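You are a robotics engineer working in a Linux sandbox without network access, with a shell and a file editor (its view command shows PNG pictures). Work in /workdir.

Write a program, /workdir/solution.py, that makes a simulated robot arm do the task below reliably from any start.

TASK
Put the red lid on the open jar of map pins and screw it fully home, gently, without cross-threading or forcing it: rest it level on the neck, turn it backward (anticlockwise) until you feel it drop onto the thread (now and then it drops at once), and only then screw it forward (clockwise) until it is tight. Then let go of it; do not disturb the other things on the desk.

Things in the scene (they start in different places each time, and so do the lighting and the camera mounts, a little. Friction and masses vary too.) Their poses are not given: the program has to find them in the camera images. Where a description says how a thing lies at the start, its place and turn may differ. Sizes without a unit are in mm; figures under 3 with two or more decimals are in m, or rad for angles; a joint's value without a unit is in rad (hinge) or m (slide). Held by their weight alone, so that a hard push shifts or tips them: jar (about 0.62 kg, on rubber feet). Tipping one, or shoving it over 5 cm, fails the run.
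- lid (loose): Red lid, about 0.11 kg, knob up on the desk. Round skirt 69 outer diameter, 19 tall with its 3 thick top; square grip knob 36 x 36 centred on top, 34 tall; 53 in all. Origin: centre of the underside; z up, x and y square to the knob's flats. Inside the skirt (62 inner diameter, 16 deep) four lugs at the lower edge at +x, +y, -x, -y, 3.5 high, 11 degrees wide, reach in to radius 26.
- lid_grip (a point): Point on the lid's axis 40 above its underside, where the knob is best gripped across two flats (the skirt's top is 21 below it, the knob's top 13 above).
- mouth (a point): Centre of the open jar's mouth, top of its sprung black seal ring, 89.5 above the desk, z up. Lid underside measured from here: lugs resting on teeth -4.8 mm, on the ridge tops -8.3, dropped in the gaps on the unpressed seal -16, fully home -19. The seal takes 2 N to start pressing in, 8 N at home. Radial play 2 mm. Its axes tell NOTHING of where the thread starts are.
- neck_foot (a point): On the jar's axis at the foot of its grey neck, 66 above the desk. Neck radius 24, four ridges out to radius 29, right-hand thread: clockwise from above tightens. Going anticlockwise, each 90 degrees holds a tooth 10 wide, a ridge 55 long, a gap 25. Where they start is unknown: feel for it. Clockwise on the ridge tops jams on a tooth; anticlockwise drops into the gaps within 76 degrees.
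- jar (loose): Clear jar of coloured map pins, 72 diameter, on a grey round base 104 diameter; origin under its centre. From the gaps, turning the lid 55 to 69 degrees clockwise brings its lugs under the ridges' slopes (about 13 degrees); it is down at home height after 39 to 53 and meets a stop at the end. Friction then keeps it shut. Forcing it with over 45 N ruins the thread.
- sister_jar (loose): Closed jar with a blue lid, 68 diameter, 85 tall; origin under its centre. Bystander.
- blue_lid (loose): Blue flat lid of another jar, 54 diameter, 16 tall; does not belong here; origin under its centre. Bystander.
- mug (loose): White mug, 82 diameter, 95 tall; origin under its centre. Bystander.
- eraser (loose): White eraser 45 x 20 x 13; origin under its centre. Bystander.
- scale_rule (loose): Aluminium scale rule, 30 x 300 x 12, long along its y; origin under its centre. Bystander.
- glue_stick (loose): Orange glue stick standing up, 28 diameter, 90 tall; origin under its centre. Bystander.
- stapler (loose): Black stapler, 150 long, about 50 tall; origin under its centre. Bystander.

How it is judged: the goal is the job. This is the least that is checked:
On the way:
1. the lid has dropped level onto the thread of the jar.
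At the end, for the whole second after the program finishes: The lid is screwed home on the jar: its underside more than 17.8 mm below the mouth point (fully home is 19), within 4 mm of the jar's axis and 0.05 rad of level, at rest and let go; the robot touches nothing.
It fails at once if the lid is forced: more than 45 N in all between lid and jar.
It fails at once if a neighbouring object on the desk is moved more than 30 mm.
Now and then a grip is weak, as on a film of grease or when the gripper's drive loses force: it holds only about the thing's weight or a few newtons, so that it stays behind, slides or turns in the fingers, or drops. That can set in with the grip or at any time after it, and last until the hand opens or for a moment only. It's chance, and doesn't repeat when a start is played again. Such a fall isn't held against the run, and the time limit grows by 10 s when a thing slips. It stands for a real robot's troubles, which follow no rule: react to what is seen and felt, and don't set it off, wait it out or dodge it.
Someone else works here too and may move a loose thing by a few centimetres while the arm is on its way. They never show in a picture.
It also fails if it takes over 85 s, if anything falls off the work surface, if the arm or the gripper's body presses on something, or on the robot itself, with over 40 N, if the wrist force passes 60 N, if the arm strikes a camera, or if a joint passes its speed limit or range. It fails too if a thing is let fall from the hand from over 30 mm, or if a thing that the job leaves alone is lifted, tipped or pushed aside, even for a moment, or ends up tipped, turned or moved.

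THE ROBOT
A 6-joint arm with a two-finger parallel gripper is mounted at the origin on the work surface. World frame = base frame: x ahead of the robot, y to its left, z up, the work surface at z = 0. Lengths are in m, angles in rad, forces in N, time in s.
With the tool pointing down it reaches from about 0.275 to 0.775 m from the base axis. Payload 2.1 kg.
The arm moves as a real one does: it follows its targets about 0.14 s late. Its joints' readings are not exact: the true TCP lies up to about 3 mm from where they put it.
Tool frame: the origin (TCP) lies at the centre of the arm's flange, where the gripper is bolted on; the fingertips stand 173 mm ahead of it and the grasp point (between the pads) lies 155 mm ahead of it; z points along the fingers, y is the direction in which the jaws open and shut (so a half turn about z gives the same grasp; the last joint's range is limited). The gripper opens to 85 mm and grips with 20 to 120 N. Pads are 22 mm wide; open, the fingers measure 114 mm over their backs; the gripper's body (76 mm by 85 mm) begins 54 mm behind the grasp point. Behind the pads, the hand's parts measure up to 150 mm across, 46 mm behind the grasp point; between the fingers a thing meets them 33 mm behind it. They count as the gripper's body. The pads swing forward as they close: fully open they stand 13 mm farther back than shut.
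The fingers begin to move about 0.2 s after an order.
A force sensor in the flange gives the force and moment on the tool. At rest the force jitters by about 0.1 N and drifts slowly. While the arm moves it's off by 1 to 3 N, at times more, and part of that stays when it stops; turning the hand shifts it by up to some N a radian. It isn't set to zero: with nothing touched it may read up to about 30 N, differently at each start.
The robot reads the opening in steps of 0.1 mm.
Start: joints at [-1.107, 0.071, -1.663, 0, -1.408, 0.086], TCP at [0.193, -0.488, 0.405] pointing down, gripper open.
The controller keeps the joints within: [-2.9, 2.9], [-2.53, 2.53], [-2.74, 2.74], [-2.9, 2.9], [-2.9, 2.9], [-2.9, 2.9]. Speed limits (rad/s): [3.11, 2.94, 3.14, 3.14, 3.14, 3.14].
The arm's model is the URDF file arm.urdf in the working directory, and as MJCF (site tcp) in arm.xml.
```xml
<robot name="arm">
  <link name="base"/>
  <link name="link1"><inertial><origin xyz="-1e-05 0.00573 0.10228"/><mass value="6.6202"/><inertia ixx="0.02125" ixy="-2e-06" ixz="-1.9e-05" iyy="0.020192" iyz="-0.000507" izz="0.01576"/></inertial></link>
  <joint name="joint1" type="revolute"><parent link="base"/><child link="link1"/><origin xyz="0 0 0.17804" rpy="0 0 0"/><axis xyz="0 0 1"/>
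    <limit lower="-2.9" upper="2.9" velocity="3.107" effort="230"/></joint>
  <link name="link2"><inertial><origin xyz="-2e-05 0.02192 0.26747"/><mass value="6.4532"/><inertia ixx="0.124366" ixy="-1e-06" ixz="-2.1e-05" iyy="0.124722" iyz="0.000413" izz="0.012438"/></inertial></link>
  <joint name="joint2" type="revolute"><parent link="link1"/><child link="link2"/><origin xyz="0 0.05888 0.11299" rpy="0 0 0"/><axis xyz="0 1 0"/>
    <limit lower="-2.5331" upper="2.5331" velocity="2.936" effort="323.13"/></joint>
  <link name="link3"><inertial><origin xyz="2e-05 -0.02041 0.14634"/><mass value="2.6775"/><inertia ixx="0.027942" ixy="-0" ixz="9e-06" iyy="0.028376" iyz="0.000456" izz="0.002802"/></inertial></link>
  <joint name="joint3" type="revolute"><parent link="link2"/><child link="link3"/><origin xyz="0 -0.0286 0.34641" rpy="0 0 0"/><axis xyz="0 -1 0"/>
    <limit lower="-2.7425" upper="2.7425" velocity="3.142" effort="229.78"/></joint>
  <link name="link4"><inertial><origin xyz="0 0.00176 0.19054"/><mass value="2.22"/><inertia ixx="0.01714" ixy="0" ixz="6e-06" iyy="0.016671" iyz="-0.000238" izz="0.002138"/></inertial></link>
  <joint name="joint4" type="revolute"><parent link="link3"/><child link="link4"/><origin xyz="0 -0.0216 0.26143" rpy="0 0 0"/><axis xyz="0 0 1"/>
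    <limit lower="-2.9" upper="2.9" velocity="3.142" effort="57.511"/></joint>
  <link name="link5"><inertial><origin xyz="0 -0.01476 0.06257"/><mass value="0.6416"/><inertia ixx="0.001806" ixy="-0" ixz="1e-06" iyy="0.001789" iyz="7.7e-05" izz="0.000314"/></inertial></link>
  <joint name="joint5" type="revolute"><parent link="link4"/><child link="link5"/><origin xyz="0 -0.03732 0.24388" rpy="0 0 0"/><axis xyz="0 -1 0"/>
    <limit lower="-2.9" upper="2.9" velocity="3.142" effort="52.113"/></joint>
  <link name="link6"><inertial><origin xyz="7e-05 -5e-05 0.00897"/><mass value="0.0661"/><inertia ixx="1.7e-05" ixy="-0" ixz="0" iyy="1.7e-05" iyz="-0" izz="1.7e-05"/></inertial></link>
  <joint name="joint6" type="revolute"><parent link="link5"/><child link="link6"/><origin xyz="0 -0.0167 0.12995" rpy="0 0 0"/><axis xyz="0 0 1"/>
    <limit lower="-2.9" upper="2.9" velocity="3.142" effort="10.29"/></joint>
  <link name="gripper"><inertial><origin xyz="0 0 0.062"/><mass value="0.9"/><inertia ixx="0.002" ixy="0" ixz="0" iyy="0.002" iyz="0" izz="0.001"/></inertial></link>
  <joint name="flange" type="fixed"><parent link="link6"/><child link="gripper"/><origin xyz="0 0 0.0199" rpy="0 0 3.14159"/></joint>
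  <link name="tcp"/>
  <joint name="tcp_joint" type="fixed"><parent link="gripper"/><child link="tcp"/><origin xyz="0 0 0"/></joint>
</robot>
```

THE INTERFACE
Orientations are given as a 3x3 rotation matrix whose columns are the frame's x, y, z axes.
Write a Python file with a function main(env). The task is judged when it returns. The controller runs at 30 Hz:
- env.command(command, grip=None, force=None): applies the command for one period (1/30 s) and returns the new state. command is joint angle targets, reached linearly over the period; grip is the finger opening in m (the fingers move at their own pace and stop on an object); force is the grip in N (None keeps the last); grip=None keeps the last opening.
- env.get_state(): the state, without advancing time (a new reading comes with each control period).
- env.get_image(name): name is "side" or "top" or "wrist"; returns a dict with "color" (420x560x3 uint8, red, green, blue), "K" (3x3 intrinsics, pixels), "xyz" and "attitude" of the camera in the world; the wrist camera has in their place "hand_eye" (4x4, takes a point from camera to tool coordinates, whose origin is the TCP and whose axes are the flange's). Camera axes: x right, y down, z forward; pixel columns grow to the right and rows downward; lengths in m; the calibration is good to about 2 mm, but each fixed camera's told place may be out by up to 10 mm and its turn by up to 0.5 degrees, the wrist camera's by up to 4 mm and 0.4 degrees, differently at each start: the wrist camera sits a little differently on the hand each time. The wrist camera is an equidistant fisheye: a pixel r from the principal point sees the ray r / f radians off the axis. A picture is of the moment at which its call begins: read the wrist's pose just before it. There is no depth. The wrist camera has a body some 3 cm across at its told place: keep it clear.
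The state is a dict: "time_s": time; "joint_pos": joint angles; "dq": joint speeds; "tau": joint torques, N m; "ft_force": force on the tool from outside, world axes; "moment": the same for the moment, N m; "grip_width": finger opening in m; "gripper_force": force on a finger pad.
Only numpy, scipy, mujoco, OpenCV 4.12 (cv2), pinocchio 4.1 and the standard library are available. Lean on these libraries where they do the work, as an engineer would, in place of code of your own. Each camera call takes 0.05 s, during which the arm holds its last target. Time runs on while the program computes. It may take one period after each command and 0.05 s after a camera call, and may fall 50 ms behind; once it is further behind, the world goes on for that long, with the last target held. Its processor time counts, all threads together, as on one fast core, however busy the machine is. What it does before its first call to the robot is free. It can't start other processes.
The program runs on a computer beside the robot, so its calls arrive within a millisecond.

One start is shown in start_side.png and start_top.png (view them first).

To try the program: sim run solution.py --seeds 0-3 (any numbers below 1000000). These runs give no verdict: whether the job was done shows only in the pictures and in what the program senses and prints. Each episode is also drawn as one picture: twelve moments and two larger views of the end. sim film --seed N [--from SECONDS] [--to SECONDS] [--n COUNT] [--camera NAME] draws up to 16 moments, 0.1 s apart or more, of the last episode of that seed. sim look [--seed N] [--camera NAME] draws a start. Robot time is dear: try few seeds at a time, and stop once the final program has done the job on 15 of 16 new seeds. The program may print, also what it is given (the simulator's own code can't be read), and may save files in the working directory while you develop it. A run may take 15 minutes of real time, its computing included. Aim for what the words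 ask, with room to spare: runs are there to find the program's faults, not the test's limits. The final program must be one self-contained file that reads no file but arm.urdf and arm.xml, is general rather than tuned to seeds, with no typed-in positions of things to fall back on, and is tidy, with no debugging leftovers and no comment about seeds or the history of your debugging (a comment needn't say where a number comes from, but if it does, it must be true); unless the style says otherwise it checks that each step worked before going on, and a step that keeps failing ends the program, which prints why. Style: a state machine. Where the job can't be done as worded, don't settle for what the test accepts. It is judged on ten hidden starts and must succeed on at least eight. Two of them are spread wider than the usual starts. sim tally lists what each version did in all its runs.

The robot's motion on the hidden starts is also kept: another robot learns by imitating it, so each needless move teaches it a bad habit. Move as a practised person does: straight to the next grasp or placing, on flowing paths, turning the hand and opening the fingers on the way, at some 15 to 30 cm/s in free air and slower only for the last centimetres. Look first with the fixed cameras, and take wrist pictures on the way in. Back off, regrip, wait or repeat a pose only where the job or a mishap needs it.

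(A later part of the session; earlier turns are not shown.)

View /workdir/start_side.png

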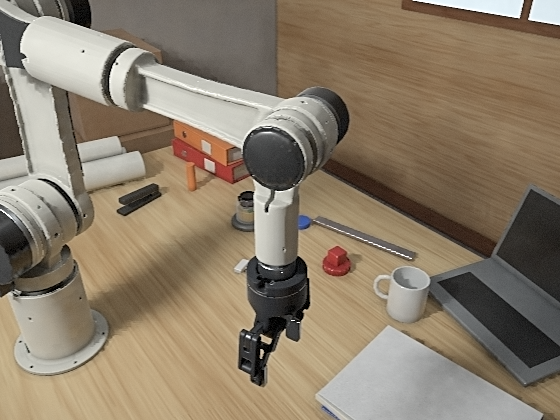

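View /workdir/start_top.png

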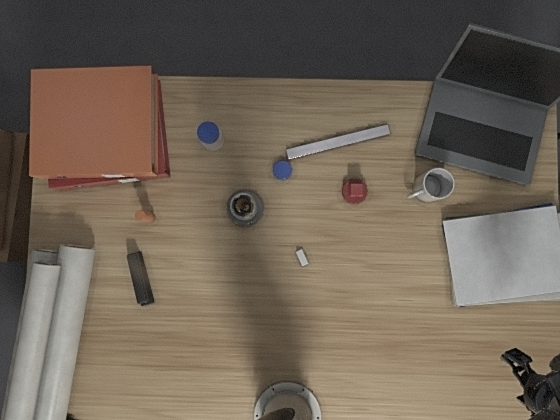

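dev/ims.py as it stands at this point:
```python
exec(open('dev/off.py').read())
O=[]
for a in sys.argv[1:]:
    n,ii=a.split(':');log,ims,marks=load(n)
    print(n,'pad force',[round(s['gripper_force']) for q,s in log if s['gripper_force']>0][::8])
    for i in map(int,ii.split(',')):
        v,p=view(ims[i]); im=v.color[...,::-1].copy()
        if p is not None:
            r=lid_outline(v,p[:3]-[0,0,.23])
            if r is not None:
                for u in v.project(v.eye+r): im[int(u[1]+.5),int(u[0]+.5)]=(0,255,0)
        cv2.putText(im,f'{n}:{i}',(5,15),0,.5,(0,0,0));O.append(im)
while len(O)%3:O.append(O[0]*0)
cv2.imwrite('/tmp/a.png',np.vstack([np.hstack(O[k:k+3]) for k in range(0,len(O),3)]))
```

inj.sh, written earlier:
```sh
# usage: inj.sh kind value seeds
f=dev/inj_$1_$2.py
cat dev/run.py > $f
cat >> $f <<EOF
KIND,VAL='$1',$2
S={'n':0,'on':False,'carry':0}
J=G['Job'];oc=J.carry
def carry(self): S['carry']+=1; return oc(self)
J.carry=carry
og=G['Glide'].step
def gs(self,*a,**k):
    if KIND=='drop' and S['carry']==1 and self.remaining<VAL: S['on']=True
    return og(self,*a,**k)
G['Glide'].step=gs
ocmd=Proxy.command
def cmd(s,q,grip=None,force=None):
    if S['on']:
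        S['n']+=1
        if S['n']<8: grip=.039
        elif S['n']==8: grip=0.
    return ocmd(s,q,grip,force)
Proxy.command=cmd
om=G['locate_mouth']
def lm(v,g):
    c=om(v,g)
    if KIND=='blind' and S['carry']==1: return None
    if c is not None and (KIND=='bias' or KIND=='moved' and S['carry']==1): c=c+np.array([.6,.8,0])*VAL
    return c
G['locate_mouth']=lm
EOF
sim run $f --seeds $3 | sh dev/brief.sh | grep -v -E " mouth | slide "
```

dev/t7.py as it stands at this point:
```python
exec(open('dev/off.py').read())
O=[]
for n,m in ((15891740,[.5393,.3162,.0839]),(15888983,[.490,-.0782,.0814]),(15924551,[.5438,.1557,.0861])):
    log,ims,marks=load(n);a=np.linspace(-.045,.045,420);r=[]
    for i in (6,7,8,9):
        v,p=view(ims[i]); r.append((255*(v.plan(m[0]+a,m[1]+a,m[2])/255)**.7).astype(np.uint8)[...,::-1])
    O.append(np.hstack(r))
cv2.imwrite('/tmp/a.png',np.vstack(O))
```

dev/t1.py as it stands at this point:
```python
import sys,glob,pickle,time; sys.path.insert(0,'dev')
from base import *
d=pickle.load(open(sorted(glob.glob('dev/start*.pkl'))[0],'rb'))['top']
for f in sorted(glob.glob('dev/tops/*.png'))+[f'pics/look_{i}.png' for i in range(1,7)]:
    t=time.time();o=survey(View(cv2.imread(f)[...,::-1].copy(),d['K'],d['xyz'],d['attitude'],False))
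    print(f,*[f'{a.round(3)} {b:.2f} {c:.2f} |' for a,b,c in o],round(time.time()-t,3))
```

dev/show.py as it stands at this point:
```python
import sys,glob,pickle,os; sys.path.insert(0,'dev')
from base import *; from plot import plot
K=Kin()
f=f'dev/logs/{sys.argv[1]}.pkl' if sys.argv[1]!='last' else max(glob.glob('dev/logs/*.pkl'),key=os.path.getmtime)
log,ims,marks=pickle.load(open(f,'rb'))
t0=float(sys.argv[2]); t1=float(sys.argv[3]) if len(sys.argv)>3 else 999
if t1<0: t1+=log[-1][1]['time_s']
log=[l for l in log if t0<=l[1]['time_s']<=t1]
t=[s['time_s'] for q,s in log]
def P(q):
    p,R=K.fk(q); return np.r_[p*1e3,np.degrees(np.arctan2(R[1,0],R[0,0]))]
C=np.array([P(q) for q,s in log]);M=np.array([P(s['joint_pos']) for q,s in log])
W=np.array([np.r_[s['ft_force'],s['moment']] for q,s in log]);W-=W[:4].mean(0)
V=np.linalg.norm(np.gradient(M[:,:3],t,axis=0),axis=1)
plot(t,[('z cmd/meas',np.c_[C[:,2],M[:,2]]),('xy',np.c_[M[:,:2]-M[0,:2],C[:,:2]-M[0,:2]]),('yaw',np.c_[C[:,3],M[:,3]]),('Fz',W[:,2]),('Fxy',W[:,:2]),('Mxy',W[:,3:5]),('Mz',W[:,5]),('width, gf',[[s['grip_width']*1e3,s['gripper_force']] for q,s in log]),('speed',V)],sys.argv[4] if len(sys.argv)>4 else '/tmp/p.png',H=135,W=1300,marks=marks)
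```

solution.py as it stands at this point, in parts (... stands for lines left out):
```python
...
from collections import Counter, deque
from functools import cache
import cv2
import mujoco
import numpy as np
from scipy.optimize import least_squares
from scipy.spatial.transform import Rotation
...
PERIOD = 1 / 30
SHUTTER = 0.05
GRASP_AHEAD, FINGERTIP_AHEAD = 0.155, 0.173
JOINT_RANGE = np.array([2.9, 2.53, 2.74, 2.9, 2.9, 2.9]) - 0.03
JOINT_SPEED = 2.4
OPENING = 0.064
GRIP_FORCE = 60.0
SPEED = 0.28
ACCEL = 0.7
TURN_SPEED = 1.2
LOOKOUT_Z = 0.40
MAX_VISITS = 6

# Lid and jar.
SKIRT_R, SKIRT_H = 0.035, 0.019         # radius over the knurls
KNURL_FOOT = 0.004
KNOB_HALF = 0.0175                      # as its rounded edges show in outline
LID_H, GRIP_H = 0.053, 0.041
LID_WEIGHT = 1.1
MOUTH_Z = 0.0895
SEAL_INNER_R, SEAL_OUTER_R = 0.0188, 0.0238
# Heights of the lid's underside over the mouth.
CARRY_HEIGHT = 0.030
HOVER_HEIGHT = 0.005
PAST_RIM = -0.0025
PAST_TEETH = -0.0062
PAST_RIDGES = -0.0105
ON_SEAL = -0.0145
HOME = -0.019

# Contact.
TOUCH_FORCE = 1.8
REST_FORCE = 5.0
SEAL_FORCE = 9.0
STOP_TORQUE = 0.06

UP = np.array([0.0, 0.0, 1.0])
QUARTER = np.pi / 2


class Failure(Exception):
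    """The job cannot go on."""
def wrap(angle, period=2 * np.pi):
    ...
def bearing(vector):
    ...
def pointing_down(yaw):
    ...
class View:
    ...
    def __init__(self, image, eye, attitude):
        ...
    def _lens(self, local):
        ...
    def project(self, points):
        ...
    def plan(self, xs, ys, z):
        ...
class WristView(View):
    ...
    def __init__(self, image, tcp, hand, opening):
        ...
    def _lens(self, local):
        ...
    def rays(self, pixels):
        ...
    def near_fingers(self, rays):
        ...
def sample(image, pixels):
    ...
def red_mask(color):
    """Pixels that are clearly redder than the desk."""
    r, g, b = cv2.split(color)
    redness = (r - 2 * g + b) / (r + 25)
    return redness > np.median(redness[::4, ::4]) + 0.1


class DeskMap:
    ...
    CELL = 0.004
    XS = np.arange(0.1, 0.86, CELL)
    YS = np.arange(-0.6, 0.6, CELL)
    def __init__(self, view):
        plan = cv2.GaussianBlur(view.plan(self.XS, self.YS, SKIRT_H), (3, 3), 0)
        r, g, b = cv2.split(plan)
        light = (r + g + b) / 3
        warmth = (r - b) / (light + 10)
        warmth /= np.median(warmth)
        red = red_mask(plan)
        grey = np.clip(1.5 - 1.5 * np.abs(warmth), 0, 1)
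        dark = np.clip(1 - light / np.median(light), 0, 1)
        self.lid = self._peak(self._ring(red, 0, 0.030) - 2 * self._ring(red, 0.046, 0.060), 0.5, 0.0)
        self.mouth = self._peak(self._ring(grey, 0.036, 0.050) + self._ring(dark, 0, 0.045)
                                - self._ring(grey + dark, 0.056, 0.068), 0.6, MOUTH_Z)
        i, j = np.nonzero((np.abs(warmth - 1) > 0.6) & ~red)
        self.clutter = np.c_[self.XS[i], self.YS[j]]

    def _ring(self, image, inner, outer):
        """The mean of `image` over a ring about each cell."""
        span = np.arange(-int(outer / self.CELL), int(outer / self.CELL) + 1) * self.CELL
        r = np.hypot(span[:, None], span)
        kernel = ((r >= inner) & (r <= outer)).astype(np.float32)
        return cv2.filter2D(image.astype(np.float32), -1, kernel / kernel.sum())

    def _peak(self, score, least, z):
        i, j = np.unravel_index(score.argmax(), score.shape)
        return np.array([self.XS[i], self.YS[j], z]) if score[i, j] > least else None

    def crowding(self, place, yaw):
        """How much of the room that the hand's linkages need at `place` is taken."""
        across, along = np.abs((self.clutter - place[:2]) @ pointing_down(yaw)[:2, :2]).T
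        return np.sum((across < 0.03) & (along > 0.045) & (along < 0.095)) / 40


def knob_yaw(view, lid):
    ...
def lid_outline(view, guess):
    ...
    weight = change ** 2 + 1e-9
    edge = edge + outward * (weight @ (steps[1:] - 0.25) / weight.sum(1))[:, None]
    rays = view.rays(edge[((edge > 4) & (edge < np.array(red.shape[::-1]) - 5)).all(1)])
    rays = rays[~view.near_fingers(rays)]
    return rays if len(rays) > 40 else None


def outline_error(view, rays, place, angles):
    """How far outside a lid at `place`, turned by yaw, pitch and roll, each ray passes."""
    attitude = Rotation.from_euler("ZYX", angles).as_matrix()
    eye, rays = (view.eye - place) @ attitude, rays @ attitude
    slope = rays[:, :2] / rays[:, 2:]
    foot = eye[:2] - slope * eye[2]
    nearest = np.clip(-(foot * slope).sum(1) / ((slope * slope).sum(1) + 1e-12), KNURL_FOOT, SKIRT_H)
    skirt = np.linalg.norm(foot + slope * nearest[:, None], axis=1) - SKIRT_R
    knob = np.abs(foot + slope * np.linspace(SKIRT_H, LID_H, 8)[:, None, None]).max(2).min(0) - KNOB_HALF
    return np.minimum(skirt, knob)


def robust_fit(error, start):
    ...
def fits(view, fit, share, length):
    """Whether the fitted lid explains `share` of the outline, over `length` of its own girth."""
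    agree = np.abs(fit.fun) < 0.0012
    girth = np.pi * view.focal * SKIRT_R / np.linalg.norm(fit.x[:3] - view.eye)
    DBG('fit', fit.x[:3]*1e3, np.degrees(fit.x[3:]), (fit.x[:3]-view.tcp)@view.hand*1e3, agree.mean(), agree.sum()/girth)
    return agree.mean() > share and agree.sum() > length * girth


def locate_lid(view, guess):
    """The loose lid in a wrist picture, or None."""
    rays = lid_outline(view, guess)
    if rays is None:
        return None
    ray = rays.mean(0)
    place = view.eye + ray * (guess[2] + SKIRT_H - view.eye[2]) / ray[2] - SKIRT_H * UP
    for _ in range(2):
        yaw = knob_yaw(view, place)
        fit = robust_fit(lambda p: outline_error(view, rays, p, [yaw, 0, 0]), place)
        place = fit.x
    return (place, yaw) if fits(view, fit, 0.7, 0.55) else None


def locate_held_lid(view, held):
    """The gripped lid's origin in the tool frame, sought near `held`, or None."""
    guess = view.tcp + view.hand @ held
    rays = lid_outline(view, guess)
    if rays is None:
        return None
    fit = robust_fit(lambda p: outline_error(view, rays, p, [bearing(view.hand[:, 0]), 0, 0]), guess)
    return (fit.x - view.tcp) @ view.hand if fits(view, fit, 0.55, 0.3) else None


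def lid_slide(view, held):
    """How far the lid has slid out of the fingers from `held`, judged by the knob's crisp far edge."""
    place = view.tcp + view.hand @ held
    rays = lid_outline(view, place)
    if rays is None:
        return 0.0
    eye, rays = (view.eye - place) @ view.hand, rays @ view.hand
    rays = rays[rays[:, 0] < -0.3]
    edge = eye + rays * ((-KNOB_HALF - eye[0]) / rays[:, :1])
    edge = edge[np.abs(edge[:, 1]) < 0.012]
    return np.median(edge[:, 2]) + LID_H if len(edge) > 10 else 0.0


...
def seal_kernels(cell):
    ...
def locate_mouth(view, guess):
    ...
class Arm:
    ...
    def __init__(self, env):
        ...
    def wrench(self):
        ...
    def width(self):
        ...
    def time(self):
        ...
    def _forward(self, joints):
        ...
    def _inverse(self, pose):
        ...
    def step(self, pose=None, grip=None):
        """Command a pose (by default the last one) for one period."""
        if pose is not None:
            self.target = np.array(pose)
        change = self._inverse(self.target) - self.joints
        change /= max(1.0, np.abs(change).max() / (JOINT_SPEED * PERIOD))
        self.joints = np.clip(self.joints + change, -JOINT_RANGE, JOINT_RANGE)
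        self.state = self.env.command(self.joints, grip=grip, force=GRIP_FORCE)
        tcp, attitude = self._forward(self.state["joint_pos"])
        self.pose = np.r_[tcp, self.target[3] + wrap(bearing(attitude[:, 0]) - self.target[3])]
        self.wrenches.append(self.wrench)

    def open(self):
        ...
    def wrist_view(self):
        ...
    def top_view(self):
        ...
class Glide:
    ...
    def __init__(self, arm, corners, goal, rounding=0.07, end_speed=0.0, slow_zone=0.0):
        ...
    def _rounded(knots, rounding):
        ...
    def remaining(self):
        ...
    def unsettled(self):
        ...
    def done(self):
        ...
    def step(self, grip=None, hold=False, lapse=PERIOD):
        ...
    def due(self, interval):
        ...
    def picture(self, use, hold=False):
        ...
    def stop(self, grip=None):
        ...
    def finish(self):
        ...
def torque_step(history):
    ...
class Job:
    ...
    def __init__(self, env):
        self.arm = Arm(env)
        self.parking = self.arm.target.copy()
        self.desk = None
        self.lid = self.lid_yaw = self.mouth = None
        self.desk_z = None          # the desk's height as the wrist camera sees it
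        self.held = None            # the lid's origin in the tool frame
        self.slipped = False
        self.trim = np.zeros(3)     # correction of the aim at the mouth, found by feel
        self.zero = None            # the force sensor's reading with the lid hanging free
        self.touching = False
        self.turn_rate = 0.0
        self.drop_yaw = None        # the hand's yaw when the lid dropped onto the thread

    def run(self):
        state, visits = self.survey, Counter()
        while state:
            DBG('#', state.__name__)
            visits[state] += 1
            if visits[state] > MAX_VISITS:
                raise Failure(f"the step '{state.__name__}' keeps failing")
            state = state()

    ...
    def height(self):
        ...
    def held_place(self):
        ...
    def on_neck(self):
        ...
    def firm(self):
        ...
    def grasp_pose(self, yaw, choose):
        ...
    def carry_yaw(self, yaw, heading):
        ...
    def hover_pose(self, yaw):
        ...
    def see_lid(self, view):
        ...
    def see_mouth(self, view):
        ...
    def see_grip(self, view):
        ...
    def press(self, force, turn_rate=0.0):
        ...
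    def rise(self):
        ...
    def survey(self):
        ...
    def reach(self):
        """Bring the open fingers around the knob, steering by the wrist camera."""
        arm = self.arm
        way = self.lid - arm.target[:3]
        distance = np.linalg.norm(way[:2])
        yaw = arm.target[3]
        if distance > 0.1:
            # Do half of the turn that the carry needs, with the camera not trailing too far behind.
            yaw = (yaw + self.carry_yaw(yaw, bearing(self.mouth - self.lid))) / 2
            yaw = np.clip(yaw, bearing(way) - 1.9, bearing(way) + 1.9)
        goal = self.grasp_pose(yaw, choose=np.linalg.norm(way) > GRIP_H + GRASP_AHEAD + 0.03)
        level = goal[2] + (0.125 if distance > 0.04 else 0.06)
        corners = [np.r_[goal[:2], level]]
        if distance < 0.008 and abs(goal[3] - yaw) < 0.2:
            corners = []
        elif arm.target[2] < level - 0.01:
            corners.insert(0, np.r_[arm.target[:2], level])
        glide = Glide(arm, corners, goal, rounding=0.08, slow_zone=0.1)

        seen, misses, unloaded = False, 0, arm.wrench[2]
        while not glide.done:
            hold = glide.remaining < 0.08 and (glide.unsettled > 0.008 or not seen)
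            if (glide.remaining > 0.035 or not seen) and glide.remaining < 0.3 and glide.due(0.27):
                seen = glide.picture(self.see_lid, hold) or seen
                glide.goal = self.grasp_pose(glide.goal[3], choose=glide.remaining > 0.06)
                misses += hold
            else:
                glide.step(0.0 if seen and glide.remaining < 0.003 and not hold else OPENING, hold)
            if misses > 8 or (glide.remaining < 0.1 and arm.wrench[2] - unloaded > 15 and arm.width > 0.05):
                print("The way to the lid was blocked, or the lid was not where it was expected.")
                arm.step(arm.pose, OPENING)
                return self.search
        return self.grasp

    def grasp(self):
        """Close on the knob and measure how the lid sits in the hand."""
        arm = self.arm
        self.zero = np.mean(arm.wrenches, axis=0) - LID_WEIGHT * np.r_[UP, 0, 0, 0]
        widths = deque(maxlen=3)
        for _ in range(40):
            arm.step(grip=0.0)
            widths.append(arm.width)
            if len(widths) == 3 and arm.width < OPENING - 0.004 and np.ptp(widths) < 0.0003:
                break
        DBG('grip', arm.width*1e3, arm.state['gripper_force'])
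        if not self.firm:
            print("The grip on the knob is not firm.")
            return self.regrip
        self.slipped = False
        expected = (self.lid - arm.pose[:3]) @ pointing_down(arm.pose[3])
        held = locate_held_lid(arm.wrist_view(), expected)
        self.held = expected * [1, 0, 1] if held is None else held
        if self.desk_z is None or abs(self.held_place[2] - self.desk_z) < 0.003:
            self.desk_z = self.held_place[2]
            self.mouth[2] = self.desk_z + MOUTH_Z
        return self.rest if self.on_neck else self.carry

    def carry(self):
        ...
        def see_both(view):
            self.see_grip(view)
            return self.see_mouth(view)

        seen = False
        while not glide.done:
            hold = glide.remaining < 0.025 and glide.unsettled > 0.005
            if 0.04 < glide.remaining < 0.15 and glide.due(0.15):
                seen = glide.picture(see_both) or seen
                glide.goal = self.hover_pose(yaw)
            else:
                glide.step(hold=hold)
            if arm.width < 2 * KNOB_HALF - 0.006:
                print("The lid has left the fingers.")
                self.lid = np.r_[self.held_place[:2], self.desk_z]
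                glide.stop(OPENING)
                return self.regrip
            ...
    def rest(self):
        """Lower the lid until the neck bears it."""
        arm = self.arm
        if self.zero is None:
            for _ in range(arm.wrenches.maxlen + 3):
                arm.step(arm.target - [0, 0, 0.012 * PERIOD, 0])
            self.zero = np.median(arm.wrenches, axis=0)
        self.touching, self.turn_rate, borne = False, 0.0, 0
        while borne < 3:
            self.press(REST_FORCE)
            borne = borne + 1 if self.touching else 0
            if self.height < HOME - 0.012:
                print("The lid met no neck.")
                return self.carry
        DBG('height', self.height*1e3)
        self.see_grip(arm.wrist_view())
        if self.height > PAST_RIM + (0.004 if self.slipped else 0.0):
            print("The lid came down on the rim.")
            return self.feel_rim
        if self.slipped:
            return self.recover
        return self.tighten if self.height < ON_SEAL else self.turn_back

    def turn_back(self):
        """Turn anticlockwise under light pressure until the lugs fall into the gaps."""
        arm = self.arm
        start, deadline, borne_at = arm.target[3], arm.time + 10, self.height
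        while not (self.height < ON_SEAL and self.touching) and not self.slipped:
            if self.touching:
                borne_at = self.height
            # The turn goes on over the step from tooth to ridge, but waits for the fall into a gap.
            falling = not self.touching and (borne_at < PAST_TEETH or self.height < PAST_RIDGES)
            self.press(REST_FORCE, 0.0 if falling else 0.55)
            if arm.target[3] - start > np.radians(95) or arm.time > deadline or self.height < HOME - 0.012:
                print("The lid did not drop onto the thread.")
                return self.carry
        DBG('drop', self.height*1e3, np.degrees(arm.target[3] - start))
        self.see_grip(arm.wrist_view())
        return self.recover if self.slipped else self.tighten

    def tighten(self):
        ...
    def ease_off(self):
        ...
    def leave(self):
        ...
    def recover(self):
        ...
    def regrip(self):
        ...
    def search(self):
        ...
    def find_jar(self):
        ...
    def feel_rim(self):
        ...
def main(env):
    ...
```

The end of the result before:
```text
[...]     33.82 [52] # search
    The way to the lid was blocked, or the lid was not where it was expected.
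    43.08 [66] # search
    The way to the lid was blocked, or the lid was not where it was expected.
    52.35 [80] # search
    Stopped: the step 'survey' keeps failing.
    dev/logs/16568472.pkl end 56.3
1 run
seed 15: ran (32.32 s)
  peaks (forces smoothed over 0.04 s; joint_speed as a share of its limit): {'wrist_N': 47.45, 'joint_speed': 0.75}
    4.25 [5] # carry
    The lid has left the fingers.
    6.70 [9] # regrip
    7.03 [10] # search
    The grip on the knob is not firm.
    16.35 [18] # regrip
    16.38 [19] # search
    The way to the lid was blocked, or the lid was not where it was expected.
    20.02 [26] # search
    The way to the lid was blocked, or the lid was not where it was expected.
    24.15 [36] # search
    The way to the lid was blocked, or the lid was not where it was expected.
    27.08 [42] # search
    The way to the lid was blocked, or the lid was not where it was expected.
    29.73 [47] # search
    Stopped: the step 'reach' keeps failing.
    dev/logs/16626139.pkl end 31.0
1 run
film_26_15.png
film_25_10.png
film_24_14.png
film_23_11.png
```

```bash
cd /workdir; tac dev/all.txt | awk '/16507318/,/^seed/' | tac | sed -n '18,75p' | grep -v yaw; tac dev/all.txt | awk '/16568472/,/^seed/' | tac | sed -n '25,50p'; tac dev/all.txt | awk '/16626139/,/^seed/' | tac | sed -n '28,75p'; python3 dev/ims.py 16507318:6,11,13 16568472:10,11,18 16626139:10,11,17 >/dev/null
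```

View /tmp/a.png

```text
    2.78 [5] # carry
    4.93 [6] slide 130.12
    4.93 [6] mouth [456.52 193.81  86.47] 0.61
    The lid has left the fingers.
    5.28 [6] # regrip
    5.62 [7] fit [497.04  97.72  -0.57] [] [ 32.29  13.69 343.53] 0.82 0.80
    5.62 [7] # reach
    5.70 [8] fit [497.3   97.65   0.28] [] [ 32.67  13.87 342.56] 0.82 0.80
    6.02 [9] fit [496.96  97.37  -1.2 ] [] [ 26.68  10.68 328.84] 0.88 0.86
    6.33 [10] fit [496.55  97.29  -1.45] [] [ 20.06   0.43 305.3 ] 0.88 0.86
    6.65 [11] fit [495.74  97.4   -1.24] [] [ 12.35  -4.58 288.21] 0.87 0.85
    6.97 [12] fit [495.89  97.23  -1.39] [] [  6.43  -5.3  270.9 ] 0.79 0.80
    7.65 [12] # grasp
    8.02 [12] grip 35.09 60.60
    8.02 [13] fit [495.4   93.89  11.96] [] [  2.46   2.69 186.52] 0.76 0.41
    8.02 [13] # carry
    8.70 [14] slide 11.06
    8.70 [14] mouth [421.92 207.65  86.47] 0.15
    8.88 [15] slide 0.95
    8.88 [15] mouth [397.71 238.34  86.47] 0.19
    9.07 [16] slide 0.77
    9.07 [16] mouth [512.91 218.34  86.47] -0.21
    9.28 [17] slide 1.09
    9.28 [17] mouth [495.6  238.68  86.47] -0.18
    9.50 [18] slide 1.15
    9.50 [18] mouth [455.95 192.35  86.47] 0.80
    9.68 [19] slide 1.17
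    9.68 [19] mouth [456.24 192.07  86.47] 0.92
    9.87 [20] slide 1.19
    9.87 [20] mouth [456.38 191.82  86.47] 0.50
    10.42 [20] # rest
    11.45 [20] height 2.59
    11.45 [21] slide 1.12
    The lid came down on the rim.
    11.45 [21] # feel_rim
    12.00 [21] trim [ 1.18 -0.92  0.  ] [ 54.55 -42.63   0.  ]
    12.00 [21] # carry
    12.43 [22] slide 1.14
    12.43 [22] mouth [441.26 180.11  86.47] -0.31
    12.62 [23] slide 1.12
    12.62 [23] mouth [456.3  191.07  86.47] 1.13
    12.80 [24] slide 1.13
    12.80 [24] mouth [456.54 190.81  86.47] 1.93
    13.02 [25] slide 1.16
    13.02 [25] mouth [456.66 190.78  86.47] 1.97
    13.20 [26] slide 1.16
    13.20 [26] mouth [456.62 190.72  86.47] 1.90
    13.38 [27] slide 1.18
    13.38 [27] mouth [456.43 190.88  86.47] 1.76
    13.83 [27] # rest
    15.03 [27] height -0.96
    15.03 [28] slide 1.16
    6.23 [9] # regrip
    6.67 [10] # search
    10.00 [11] # survey
    10.00 [12] top [464.  32.   0.] -41.86 [ 496.  -176.    83.6]
    10.00 [12] # reach
    12.00 [14] fit [475.25  68.   -59.55] [] [ -50.26 -165.48  405.17] 0.33 0.24
    12.32 [15] fit [454.86  45.53 -21.17] [] [-28.08 -53.   351.51] 0.24 0.28
    12.63 [16] fit [459.88  33.04   9.57] [] [ -4.98  -4.28 278.84] 0.27 0.29
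    12.95 [17] fit [460.37  32.71   9.16] [] [ -3.08   1.11 252.74] 0.25 0.25
    13.27 [18] fit [457.08  34.68   8.25] [] [ -7.2    2.29 253.11] 0.27 0.28
    13.58 [19] fit [459.84  33.05   8.53] [] [ -3.91   1.48 252.39] 0.25 0.25
    13.90 [20] fit [459.59  33.23   9.23] [] [ -4.22   1.46 251.62] 0.22 0.22
    14.22 [21] fit [459.77  33.1    8.75] [] [ -4.03   1.4  252.09] 0.24 0.24
    14.53 [22] fit [459.76  33.1    8.91] [] [ -4.04   1.41 251.94] 0.24 0.23
    14.85 [23] fit [459.78  33.05   8.87] [] [ -3.98   1.43 251.97] 0.24 0.23
    15.17 [24] fit [459.8   33.08   8.76] [] [ -3.99   1.38 252.09] 0.25 0.25
    The way to the lid was blocked, or the lid was not where it was expected.
    15.28 [24] # search
    16.45 [25] fit [460.34  33.97   5.48] [] [ 42.84   0.91 393.03] 0.27 0.29
    19.27 [25] # survey
    19.27 [26] top [464.  32.   0.] -43.71 [ 496.  -176.    83.6]
    19.27 [26] # reach
    21.27 [28] fit [476.29  70.27 -62.64] [] [ -56.44 -166.26  408.29] 0.38 0.26
    21.58 [29] fit [456.27  43.08 -17.64] [] [-27.18 -51.33 348.02] 0.21 0.25
    21.90 [30] fit [460.6   32.7    9.39] [] [ -4.48  -4.4  279.08] 0.27 0.29
    22.22 [31] fit [460.06  32.76   8.5 ] [] [ -3.39   1.34 253.44] 0.27 0.27
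    10.83 [12] top [800. 248.   0.] -30.08 [488.   -44.    87.25]
    10.83 [12] # reach
    13.82 [13] fit [805.13 280.14  26.58] [] [  26.18 -253.42  317.59] 0.84 0.72
    13.82 [13]   yaw 10.33
    14.13 [14] fit [797.3  268.58  26.23] [] [  -0.25 -145.23  319.61] 0.59 0.58
    14.45 [15] fit [789.43 254.38  18.64] [] [ -3.32 -21.73 338.48] 0.84 0.82
    14.45 [15]   yaw 3.30
    14.77 [16] fit [787.1  244.14  24.62] [] [ 19.62  10.35 287.27] 0.99 0.96
    14.77 [16]   yaw -16.18
    15.08 [17] fit [792.39 243.38  34.12] [] [ 10.27  -5.55 240.31] 0.91 0.90
    15.08 [17]   yaw -36.66
    15.40 [18] fit [796.28 242.19  34.54] [] [  0.83  -9.67 239.44] 0.78 0.74
    15.40 [18]   yaw -38.20
    16.15 [18] # grasp
    16.35 [18] grip 56.92 63.86
    The grip on the knob is not firm.
    16.35 [18] # regrip
    16.38 [19] fit [802.13 236.59  29.48] [] [  1.1   -7.91 204.39] 0.61 0.43
    16.38 [19] # search
    17.70 [20] fit [801.   244.16  25.83] [] [-39.56  14.31 317.15] 0.90 0.72
    17.70 [20]   yaw -36.70
    17.70 [20] # reach
    17.78 [21] fit [803.35 247.48  25.26] [] [-34.25   4.29 346.48] 0.62 0.60
    18.10 [22] fit [808.98 237.76  14.  ] [] [-23.06 -41.41 370.99] 0.97 0.95
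    18.10 [22]   yaw 15.48
    18.42 [23] fit [804.15 237.06  16.52] [] [  2.44 -14.48 328.38] 0.97 0.95
    18.42 [23]   yaw 30.07
    18.73 [24] fit [796.04 242.28  30.7 ] [] [ -1.65  11.8  247.87] 0.88 0.75
    18.73 [24]   yaw -15.73
    19.05 [25] fit [791.77 245.4   36.32] [] [ -9.35   8.96 235.21] 0.83 0.66
    19.05 [25]   yaw -42.81
    19.37 [26] fit [787.9  245.8   33.74] [] [ -6.82   4.92 249.77] 0.86 0.74
    19.37 [26]   yaw -27.80
    The way to the lid was blocked, or the lid was not where it was expected.
    20.02 [26] # search
    21.25 [27] fit [789.8  240.18  14.01] [] [ 51.41   3.24 384.56] 1.00 0.97
    21.25 [27]   yaw 8.79
    21.25 [27] # reach
    21.33 [28] fit [790.23 239.9   13.75] [] [ 53.45   3.13 385.65] 1.00 0.96
    21.33 [28]   yaw 4.51
    21.65 [29] fit [790.26 240.2   13.82] [] [ 41.94   2.9  372.32] 0.98 0.96
    21.65 [29]   yaw -36.72
    21.97 [30] fit [781.54 240.59  21.01] [] [  4.23   5.62 316.81] 1.00 0.96
    21.97 [30]   yaw -18.18
    22.28 [31] fit [775.83 233.22  27.51] [] [-12.56   2.73 267.38] 0.91 0.81
    22.28 [31]   yaw 4.46
    22.60 [32] fit [776.94 227.15  30.32] [] [ -9.93   4.61 247.08] 0.68 0.58
    22.92 [33] fit [781.21 223.81  32.58] [] [ -7.35   7.73 249.86] 0.78 0.65
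```

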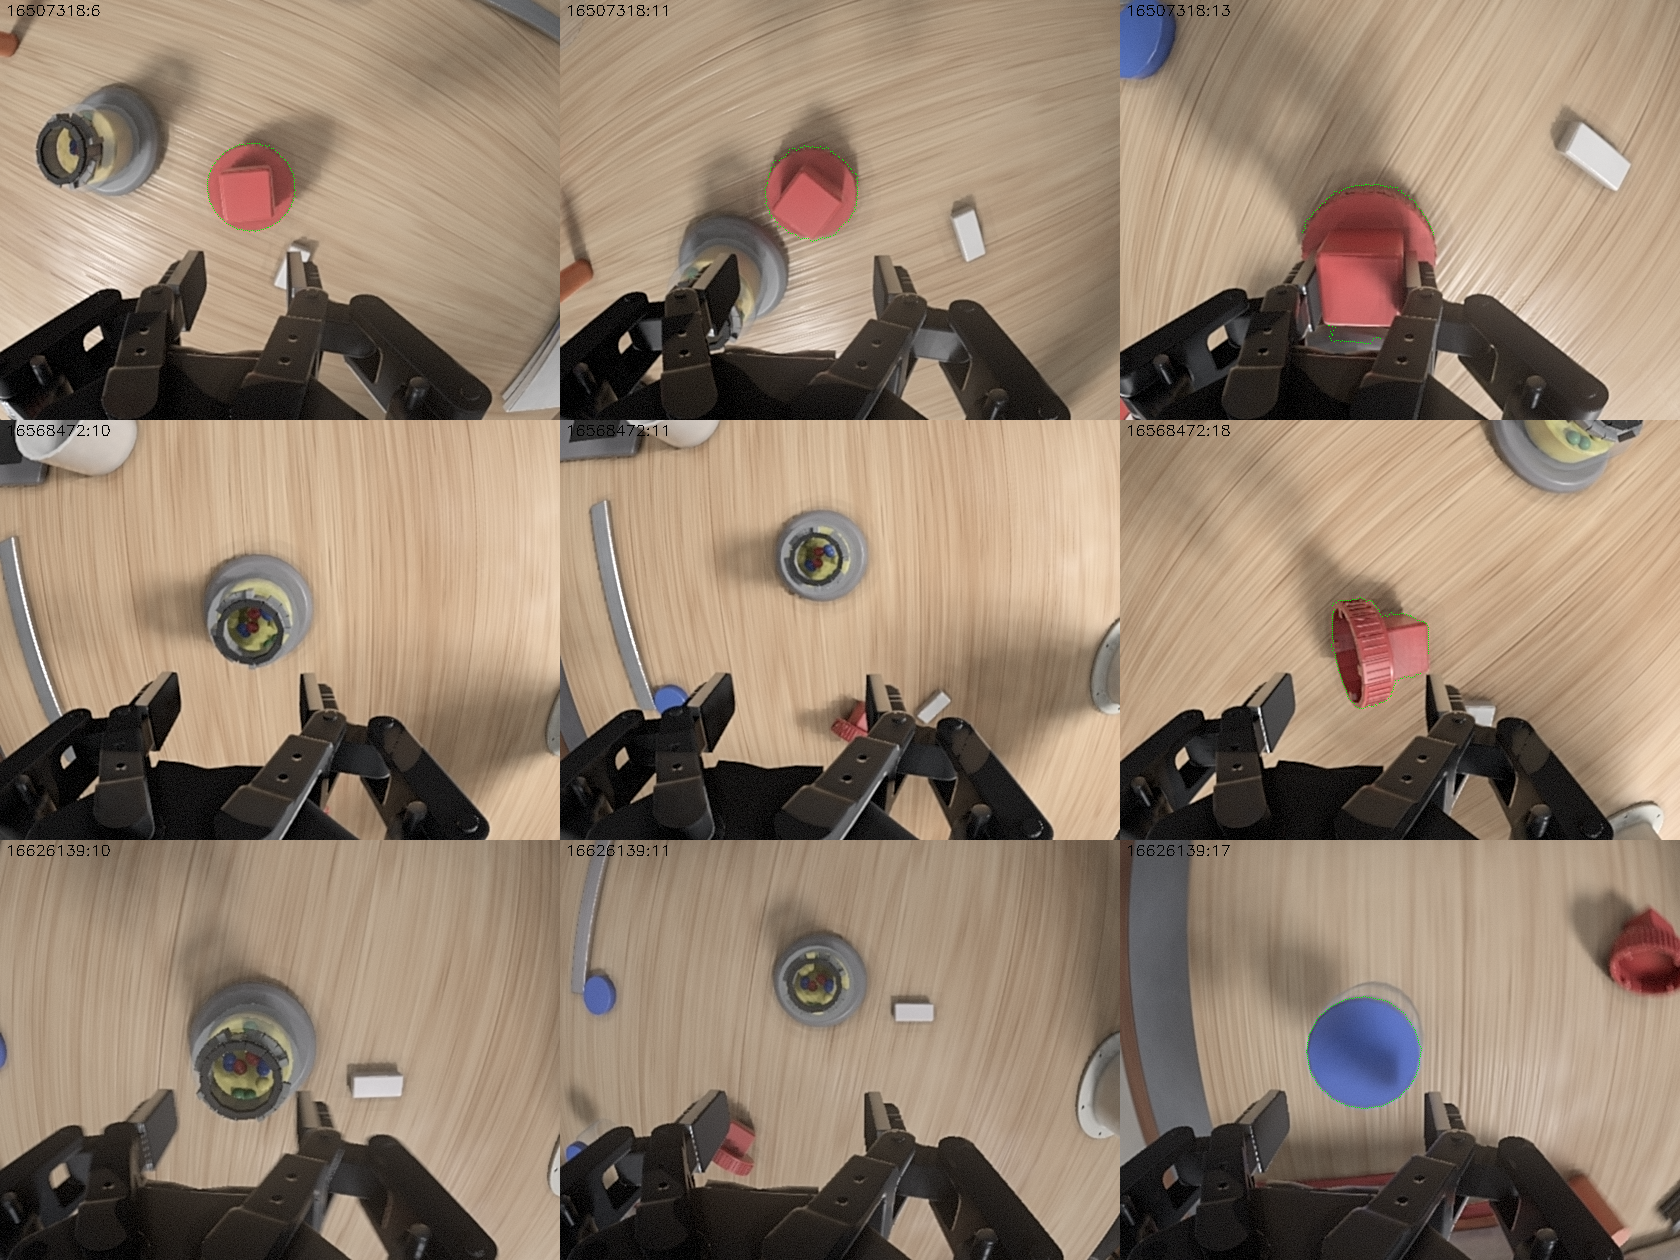

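```bash
cd /workdir; python3 - <<'E'
exec(open('dev/ed.py').read())
rep('(r - 2 * g + b) / (r + 25)','(r - g - np.abs(g - b)) / (r + 60)')
rep('::4]) + 0.1\n','::4]) + 0.09\n')
rep('return redness > np.median(redness[::4, ::4]) + 0.09','return redness > max(np.median(redness[::4, ::4]), 0.0) + 0.09')
cut('        self.mouth = self._peak(','        i, j = np.nonzero','''        base = grey * np.minimum(4 * dark + 0.4, 1)
        self.mouth = self._peak(self._ring(base, 0.036, 0.050) - self._ring(base, 0.056, 0.068)
                                + self._ring(dark, 0, 0.030) - self._ring(dark, 0.056, 0.068)
                                - 2 * self._ring(red | (b > 1.4 * r), 0, 0.045), 0.6, MOUTH_Z)
''')
save()
E
cat > dev/t10.py <<'E'
exec(open('dev/off.py').read())
R=[]
def pk(self,score,least,z):
    i,j=np.unravel_index(score.argmax(),score.shape); b=score[i,j]; s=score.copy(); s[max(i-15,0):i+15,max(j-15,0):j+15]=-9
    k,l=np.unravel_index(s.argmax(),s.shape);R.append([self.XS[i],self.YS[j],b,s.max(),self.XS[k],self.YS[l]])
DeskMap._peak=pk
d=pickle.load(open(sorted(glob.glob('dev/start*.pkl'))[0],'rb'))['top']
L=[pickle.load(open(f,'rb'))+(f,) for f in sorted(glob.glob('dev/logs/*.pkl'))]
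for f in sorted(glob.glob('dev/tops/*.png')):
    t=time.time();DeskMap(View(dict(d,color=cv2.imread(f)[...,::-1].copy()),d['xyz'],d['attitude']))
print(time.time()-t)
for l in L: DeskMap(view(l[1][0])[0])
R=np.array(R)
for r in (R[::2],R[1::2]): print(r.min(0),r.max(0));print(r[np.argsort(r[:,2]-r[:,3])[:4]])
for log,ims,marks,f in L:
    vs=[view(e)[0] for e in ims if e[0]=='wrist']
    for k in [i for i in range(1,len(vs)) if vs[i].opening<.037 and vs[i-1].opening>.05]:
        pre=locate_lid(vs[k-1],vs[k].tcp-[0,0,.2]); w=vs[k:]; w=w[:[i for i,v in enumerate(w) if abs(v.opening-.035)>.002][0]]
        h=locate_held_lid(w[0],np.array([0,0,.2]))
        print(f[9:],(h-(pre[0]-w[0].tcp)@w[0].hand)*1e3,np.array([lid_slide(v,h) for v in w])*1e3)
log,ims,marks=load(16303585)
print([(round(s['time_s'],2),round(s['gripper_force'],1),round(s['grip_width']*1e3,1)) for q,s in log if 5.9<s['time_s']<6.6])
E
python3 dev/t10.py
```

```text
0.029742717742919922
[ 0.4  -0.34  1.    0.13  0.49  0.39] [0.7  0.28 1.   0.44 0.68 0.5 ]
[[ 0.58  0.1   1.    0.44  0.53  0.43]
 [ 0.55  0.24  1.    0.42  0.53  0.43]
 [ 0.57 -0.34  1.    0.42  0.51  0.47]
 [ 0.52  0.08  1.    0.4   0.58  0.46]]
[ 0.39 -0.33  0.97  0.56  0.14 -0.6 ] [0.72 0.31 1.28 0.9  0.64 0.47]
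[[ 0.66  0.25  1.08  0.87  0.18 -0.6 ]
 [ 0.56 -0.33  0.98  0.75  0.34  0.42]
 [ 0.67 -0.11  0.99  0.71  0.64 -0.4 ]
 [ 0.59 -0.26  1.03  0.75  0.35  0.42]]
14162124.pkl [-0.48  1.44 -0.19] [0.11 0.4  0.37 0.35 0.38 0.49 0.36]
15516569.pkl [ 0.02 -0.1   1.04] [0.11 0.64 0.54 0.45 0.07 0.47 0.04 0.6 ]
15518326.pkl [0.42 0.59 0.92] [0.13 0.28 0.31 0.34 0.3  0.34 0.1  0.36]
15518869.pkl [ 1.37 -3.41  0.36] [ 0.07  0.43  0.37  0.41  0.4   0.37 -0.14  0.26]
15524431.pkl [ 0.06 -0.06  0.04] [ 0.09  0.06  0.14  0.17  0.2   0.13 -0.86 -0.04]
15888983.pkl [ 0.69 -0.43  1.4 ] [-0.03 -0.04  0.09  0.1   0.06  0.14 -0.19]
15891740.pkl [-0.87  1.78 -1.17] [-0.08 -0.02 -0.05 -0.04 -0.04 -0.02  0.07]
15895271.pkl [ 1.04 -1.84  1.35] [-0.01  0.11  0.09  0.11  0.12  0.08  0.47  0.21]
15897946.pkl [-0.67  1.53 -0.39] [-0.    0.53  0.58 -0.88  0.75  0.78 -0.16  0.41]
15924551.pkl [-1.27 -1.04 -0.95] [ 0.08  0.75  0.55  0.62  0.13  0.21 -4.31]
15924551.pkl [-0.08 -0.79  0.05] [ 0.01 -0.17 -0.19]
16276798.pkl [ 0.46 -3.3   2.2 ] [ 0.11 -0.77 -0.25 -1.3  -0.28  0.15  0.23 -0.21]
16280785.pkl [ 0.22 -0.68  0.62] [0.   0.25 0.24 0.28 0.27 0.22 0.08 0.52]
16303408.pkl [-0.2   1.82  1.39] [-0.03  0.03  0.03  0.07  0.05  0.03 -0.47 -0.01]
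16303585.pkl [ 1.65  0.78 -0.84] [0.01 0.35 0.43 0.43 0.44 3.79]
16303585.pkl [0.17 0.61 0.22] [0.1  0.1  0.24 0.04]
16311862.pkl [-1.64  1.79  1.47] [-0.03  0.06  0.05 -0.01  0.05 -0.12 -0.23  0.12]
16313365.pkl [ 0.34  1.09 -1.19] [ 0.19  0.28  0.35  0.4   0.09 -0.18]
16313365.pkl [-0.01  1.61 -1.12] [ 0.04  0.02 -0.14  0.09]
16327811.pkl [ 1.74 -0.96 -1.22] [-0.   -0.08 -0.16 -0.14 -0.76 -0.29  0.14  0.45]
16334931.pkl [ 1.71 -4.02  0.18] [ 0.09  0.11  0.1   0.07  0.11  0.1  -0.28]
16473544.pkl [-0.18  0.97 -1.52] [0.11]
16473544.pkl [-0.12  1.07 -2.18] [ 0.07 -0.36 -0.37 -0.25 -0.31 -0.32 -0.55 -0.21]
16507318.pkl [-0.11  0.93 -0.25] [0.19]
16507318.pkl [ 0.87  0.44 -1.88] [-6.    1.42  2.35  2.18  2.43  2.57  2.51  2.5   2.48  2.46  2.47  2.5   2.51  2.5   2.51  2.52]
16507318.pkl [0.18 0.9  0.06] [-0.01 -0.01 -0.29 -0.06]
16568472.pkl [ 0.94 -2.3   0.33] [-0.09 -0.1  -0.06 -0.42]
16626139.pkl [ 1.78 -3.93  0.12] [0.12 0.14 0.16 0.14 0.11]
[(5.92, 59.8, 35.1), (5.95, 59.8, 35.1), (5.98, 59.8, 35.1), (6.07, 59.8, 35.1), (6.1, 59.8, 35.1), (6.13, 59.8, 35.1), (6.17, 59.8, 35.1), (6.2, 59.8, 35.1), (6.23, 59.8, 35.1), (6.27, 59.8, 35.1), (6.3, 59.8, 35.1), (6.33, 30.6, 35.6), (6.37, 13.2, 35.8), (6.4, 9.1, 35.8), (6.43, 8.2, 35.8), (6.47, 7.6, 35.8), (6.5, 66.1, 34.8), (6.53, 66.1, 34.8), (6.57, 66.1, 34.8)]
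```

```bash
cd /workdir; python3 - <<'E'
exec(open('dev/ed.py').read())
rep('''    def _peak(self, score, least, z):
''','''    def _peak(self, score, least, z):
        """The best place within the arm's reach, if it scores over `least`."""
        reach = np.hypot(self.XS[:, None], self.YS)
        score = np.where((reach > 0.24) & (reach < 0.81) & (np.abs(self.YS) < 0.54), score, 0)
''')
rep('0.6, MOUTH_Z)','0.75, MOUTH_Z)'); rep('0.060), 0.5, 0.0)','0.060), 0.55, 0.0)')
cut('    ray = rays.mean(0)\n','def locate_held_lid','''    ray = rays.mean(0)
    range_by_height = (guess[2] + SKIRT_H - view.eye[2]) / ray[2]
    range_by_size = SKIRT_R / np.median(np.linalg.norm(rays - ray, axis=1))
    for distance in (range_by_height, range_by_size):
        place = view.eye + ray * distance - SKIRT_H * UP
        for _ in range(2):
            yaw = knob_yaw(view, place)
            place, share, length = fit_outline(view, rays, place, yaw)
        if share > 0.7 and length > 0.55 and -0.02 < place[2] < MOUTH_Z + 0.02:
            return place, yaw
    return None


''')
cut('def outline_error','def locate_lid','''def fit_outline(view, rays, place, yaw):
    """Fit a level lid to outline rays, starting from `place`.

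    Returns its place, the share of the rays that agree, and the share of its girth that they cover.
    """
    attitude = Rotation.from_euler("z", yaw).as_matrix()
    rays = rays @ attitude
    slope = rays[:, :2] / rays[:, 2:]
    knob_levels = np.linspace(SKIRT_H, LID_H, 8)[:, None, None]

    def miss(place):
        eye = (view.eye - place) @ attitude
        foot = eye[:2] - slope * eye[2]
        nearest = np.clip(-(foot * slope).sum(1) / ((slope * slope).sum(1) + 1e-12), KNURL_FOOT, SKIRT_H)
        skirt = np.linalg.norm(foot + slope * nearest[:, None], axis=1) - SKIRT_R
        knob = np.abs(foot + slope * knob_levels).max(2).min(0) - KNOB_HALF
        return np.minimum(skirt, knob)

    fit = least_squares(miss, place, loss="cauchy", f_scale=0.0005, x_scale="jac",
                        max_nfev=15, ftol=1e-4, gtol=None)
    agree = np.abs(fit.fun) < 0.0012
    rays_around = np.pi * view.focal * SKIRT_R / np.linalg.norm(fit.x - view.eye)
    DBG('fit', fit.x*1e3, (fit.x-view.tcp)@view.hand*1e3, agree.mean(), agree.sum()/rays_around)
    return fit.x, agree.mean(), agree.sum() / rays_around


''')
rep('"""The loose lid in a wrist picture, or None."""','"""Place and yaw of the loose, upright lid in a wrist picture, or None."""')
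cut('    fit = robust_fit(lambda p: outline_error(view, rays, p, [bearing','def lid_slide','''    place, share, length = fit_outline(view, rays, guess, bearing(view.hand[:, 0]))
    return (place - view.tcp) @ view.hand if share > 0.6 and length > 0.3 else None


''')
rep('''        if pose is not None:
''','''        if self.time > TIME_LIMIT:
            raise Failure("the time is up")
        if pose is not None:
''')
rep('MAX_VISITS = 6\n','MAX_VISITS, MAX_SEARCHES = 6, 2\nTIME_LIMIT = 84.0\n')
rep('visits[state] > MAX_VISITS','visits[state] > (MAX_SEARCHES if state in (self.search, self.find_jar) else MAX_VISITS)')
rep('else 0.06)\n','else 0.075)\n')
cut('        seen, misses, unloaded','    def grasp(self)','''        seen, misses, unloaded = not corners, 0, arm.wrench[2]
        while not glide.done:
            hold = glide.remaining < 0.08 and (glide.unsettled > 0.008 or not seen)
            if (glide.remaining > 0.035 or not seen) and glide.remaining < 0.28 and glide.due(0.22):
                seen = glide.picture(self.see_lid, hold) or seen
                glide.goal = self.grasp_pose(glide.goal[3], choose=glide.remaining > 0.07)
                misses += hold and not seen
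            else:
                glide.step(0.0 if glide.remaining < 0.003 and not hold else OPENING, hold)
            if misses > 3:
                print("No upright lid is to be seen under the hand.")
                return self.search
            bumped = glide.remaining < 0.1 and arm.width > 0.05 and arm.wrench[2] - unloaded > BUMP_FORCE
            if bumped or (glide.remaining < 0.045 and glide.unsettled > 0.012):
                print("The hand has bumped into something." if bumped else "The lid has moved.")
                arm.step(arm.pose, OPENING)
                return self.search if bumped else self.reach
        return self.grasp

''')
rep('STOP_TORQUE = 0.06\n','BUMP_FORCE = 10.0\nSTOP_TORQUE = 0.06\n')
rep('''        self.held = expected * [1, 0, 1] if held is None else held
''','''        if held is None or abs(held[2] - expected[2]) > 0.005:
            held = np.array([expected[0], self.held[1], expected[2]])    # closing shifts it only between the jaws
        self.held = held
''')
rep('self.held = None            #','self.held = np.zeros(3)     #')
rep('''            if arm.width < 2 * KNOB_HALF - 0.006:''','''            if arm.width < 2 * KNOB_HALF - 0.006 or self.held[2] - LID_H > FINGERTIP_AHEAD:''')
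rep('''                self.lid = np.r_[self.held_place[:2], self.desk_z]
''','''                self.lid = np.r_[self.held_place[:2], self.desk_z]
                glide.goal = goal
''')
rep('if 0.04 < glide.remaining < 0.15 and glide.due(0.15):','if (glide.remaining > 0.04 or not self.firm) and glide.remaining < 0.15 and glide.due(0.15):')
cut('        while borne < 3:','        if self.height > PAST_RIM +','''        while borne < 3 and self.height > MISSED:
            self.press(REST_FORCE)
            borne = borne + 1 if self.touching else 0
        self.see_grip(arm.wrist_view())
        DBG('height', self.height*1e3)
        if self.height <= MISSED:
            print("The lid met no neck.")
            return self.carry
''')
rep('self.height < HOME - 0.012','self.height < MISSED'); rep('HOME = -0.019\n','HOME = -0.019\nMISSED = -0.028\n')
save()
E
sh dev/inj.sh drop 0.25 14; sh dev/inj.sh drop 0.03 15; sh dev/inj.sh bias 0.004 10;  sh dev/inj.sh moved 0.025 11; sh dev/inj.sh blind 0 3
```

```text
seed 14: ran (18.18 s)
  peaks (forces smoothed over 0.04 s; joint_speed as a share of its limit): {'wrist_N': 12.46, 'joint_speed': 0.28}
    2.78 [5] # carry
    The lid has left the fingers.
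    5.28 [6] # regrip
    7.47 [12] # carry
    10.48 [17] height -4.91
    13.33 [17] drop -16.36 65.41
    15.12 [18] tight -19.15 58.01 0.13
    15.73 [19] eased -19.16 -18.68
    16.83 [20] final [ -0.62   0.36 -19.64]
    The lid is screwed home.
    dev/logs/17035193.pkl end 16.8
1 run
seed 15: ran (15.3 s)
  peaks (forces smoothed over 0.04 s; joint_speed as a share of its limit): {'wrist_N': 10.34, 'joint_speed': 0.28}
    4.25 [5] # carry
    9.40 [12] height -16.86
    9.40 [12] # recover
    The lid has slipped in the fingers.
    9.48 [12] # regrip
    10.85 [15] height -16.97
    12.53 [15] tight -19.27 56.29 0.07
    12.85 [16] eased -19.29 -19.14
    13.95 [17] final [  1.22  -0.88 -18.32]
    The lid is screwed home.
    dev/logs/17075586.pkl end 13.9
1 run
seed 10: ran (21.37 s)
  peaks (forces smoothed over 0.04 s; joint_speed as a share of its limit): {'wrist_N': 12.93, 'joint_speed': 0.45}
    3.85 [5] # carry
    7.03 [10] height -1.12
    The lid came down on the rim.
    7.03 [10] # feel_rim
    7.58 [10] trim [-0.54 -1.4   0.  ] [-10.52 -27.01   0.  ]
    7.58 [10] # carry
    10.10 [16] height -1.21
    The lid came down on the rim.
    10.10 [16] # feel_rim
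    10.65 [16] trim [-0.19 -2.86  0.  ] [  4.02 -16.78   0.  ]
    10.65 [16] # carry
    13.50 [22] height -4.87
    16.52 [22] drop -16.30 71.72
    18.43 [23] tight -19.18 60.37 0.15
    18.92 [24] eased -19.18 -18.70
    20.02 [25] final [ -2.73  -2.65 -20.24]
    The lid is screwed home.
    dev/logs/17114227.pkl end 20.0
1 run
seed 11: ran (16.83 s)
  peaks (forces smoothed over 0.04 s; joint_speed as a share of its limit): {'wrist_N': 14.08, 'joint_speed': 0.3}
    3.32 [5] # carry
    6.83 [10] height -0.84
    The lid came down on the rim.
    6.83 [10] # feel_rim
    7.38 [10] trim [-0.47 -1.42  0.  ] [-13.45 -40.72   0.  ]
    7.38 [10] # carry
    10.57 [16] height -8.45
    12.02 [16] drop -16.68 22.35
    13.87 [17] tight -19.28 59.18 0.07
    14.38 [18] eased -19.33 -18.81
    15.48 [19] final [ -2.42   0.   -19.29]
    The lid is screwed home.
    dev/logs/17160536.pkl end 15.5
1 run
seed 3: ran (20.83 s)
  peaks (forces smoothed over 0.04 s; joint_speed as a share of its limit): {'wrist_N': 10.21, 'joint_speed': 0.28}; upsets: ['lid was moved 25 mm at 1.0 s']
    2.88 [5] # carry
    The jar was not seen on the way in.
    6.07 [9] # find_jar
    8.98 [11] # carry
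    12.60 [16] height -4.80
    15.85 [16] drop -16.54 76.97
    17.73 [17] tight -18.86 59.75 0.08
    18.38 [18] eased -18.87 -18.52
    19.48 [19] final [ -1.75   0.1  -19.86]
    The lid is screwed home.
    dev/logs/17195892.pkl end 19.5
1 run
```

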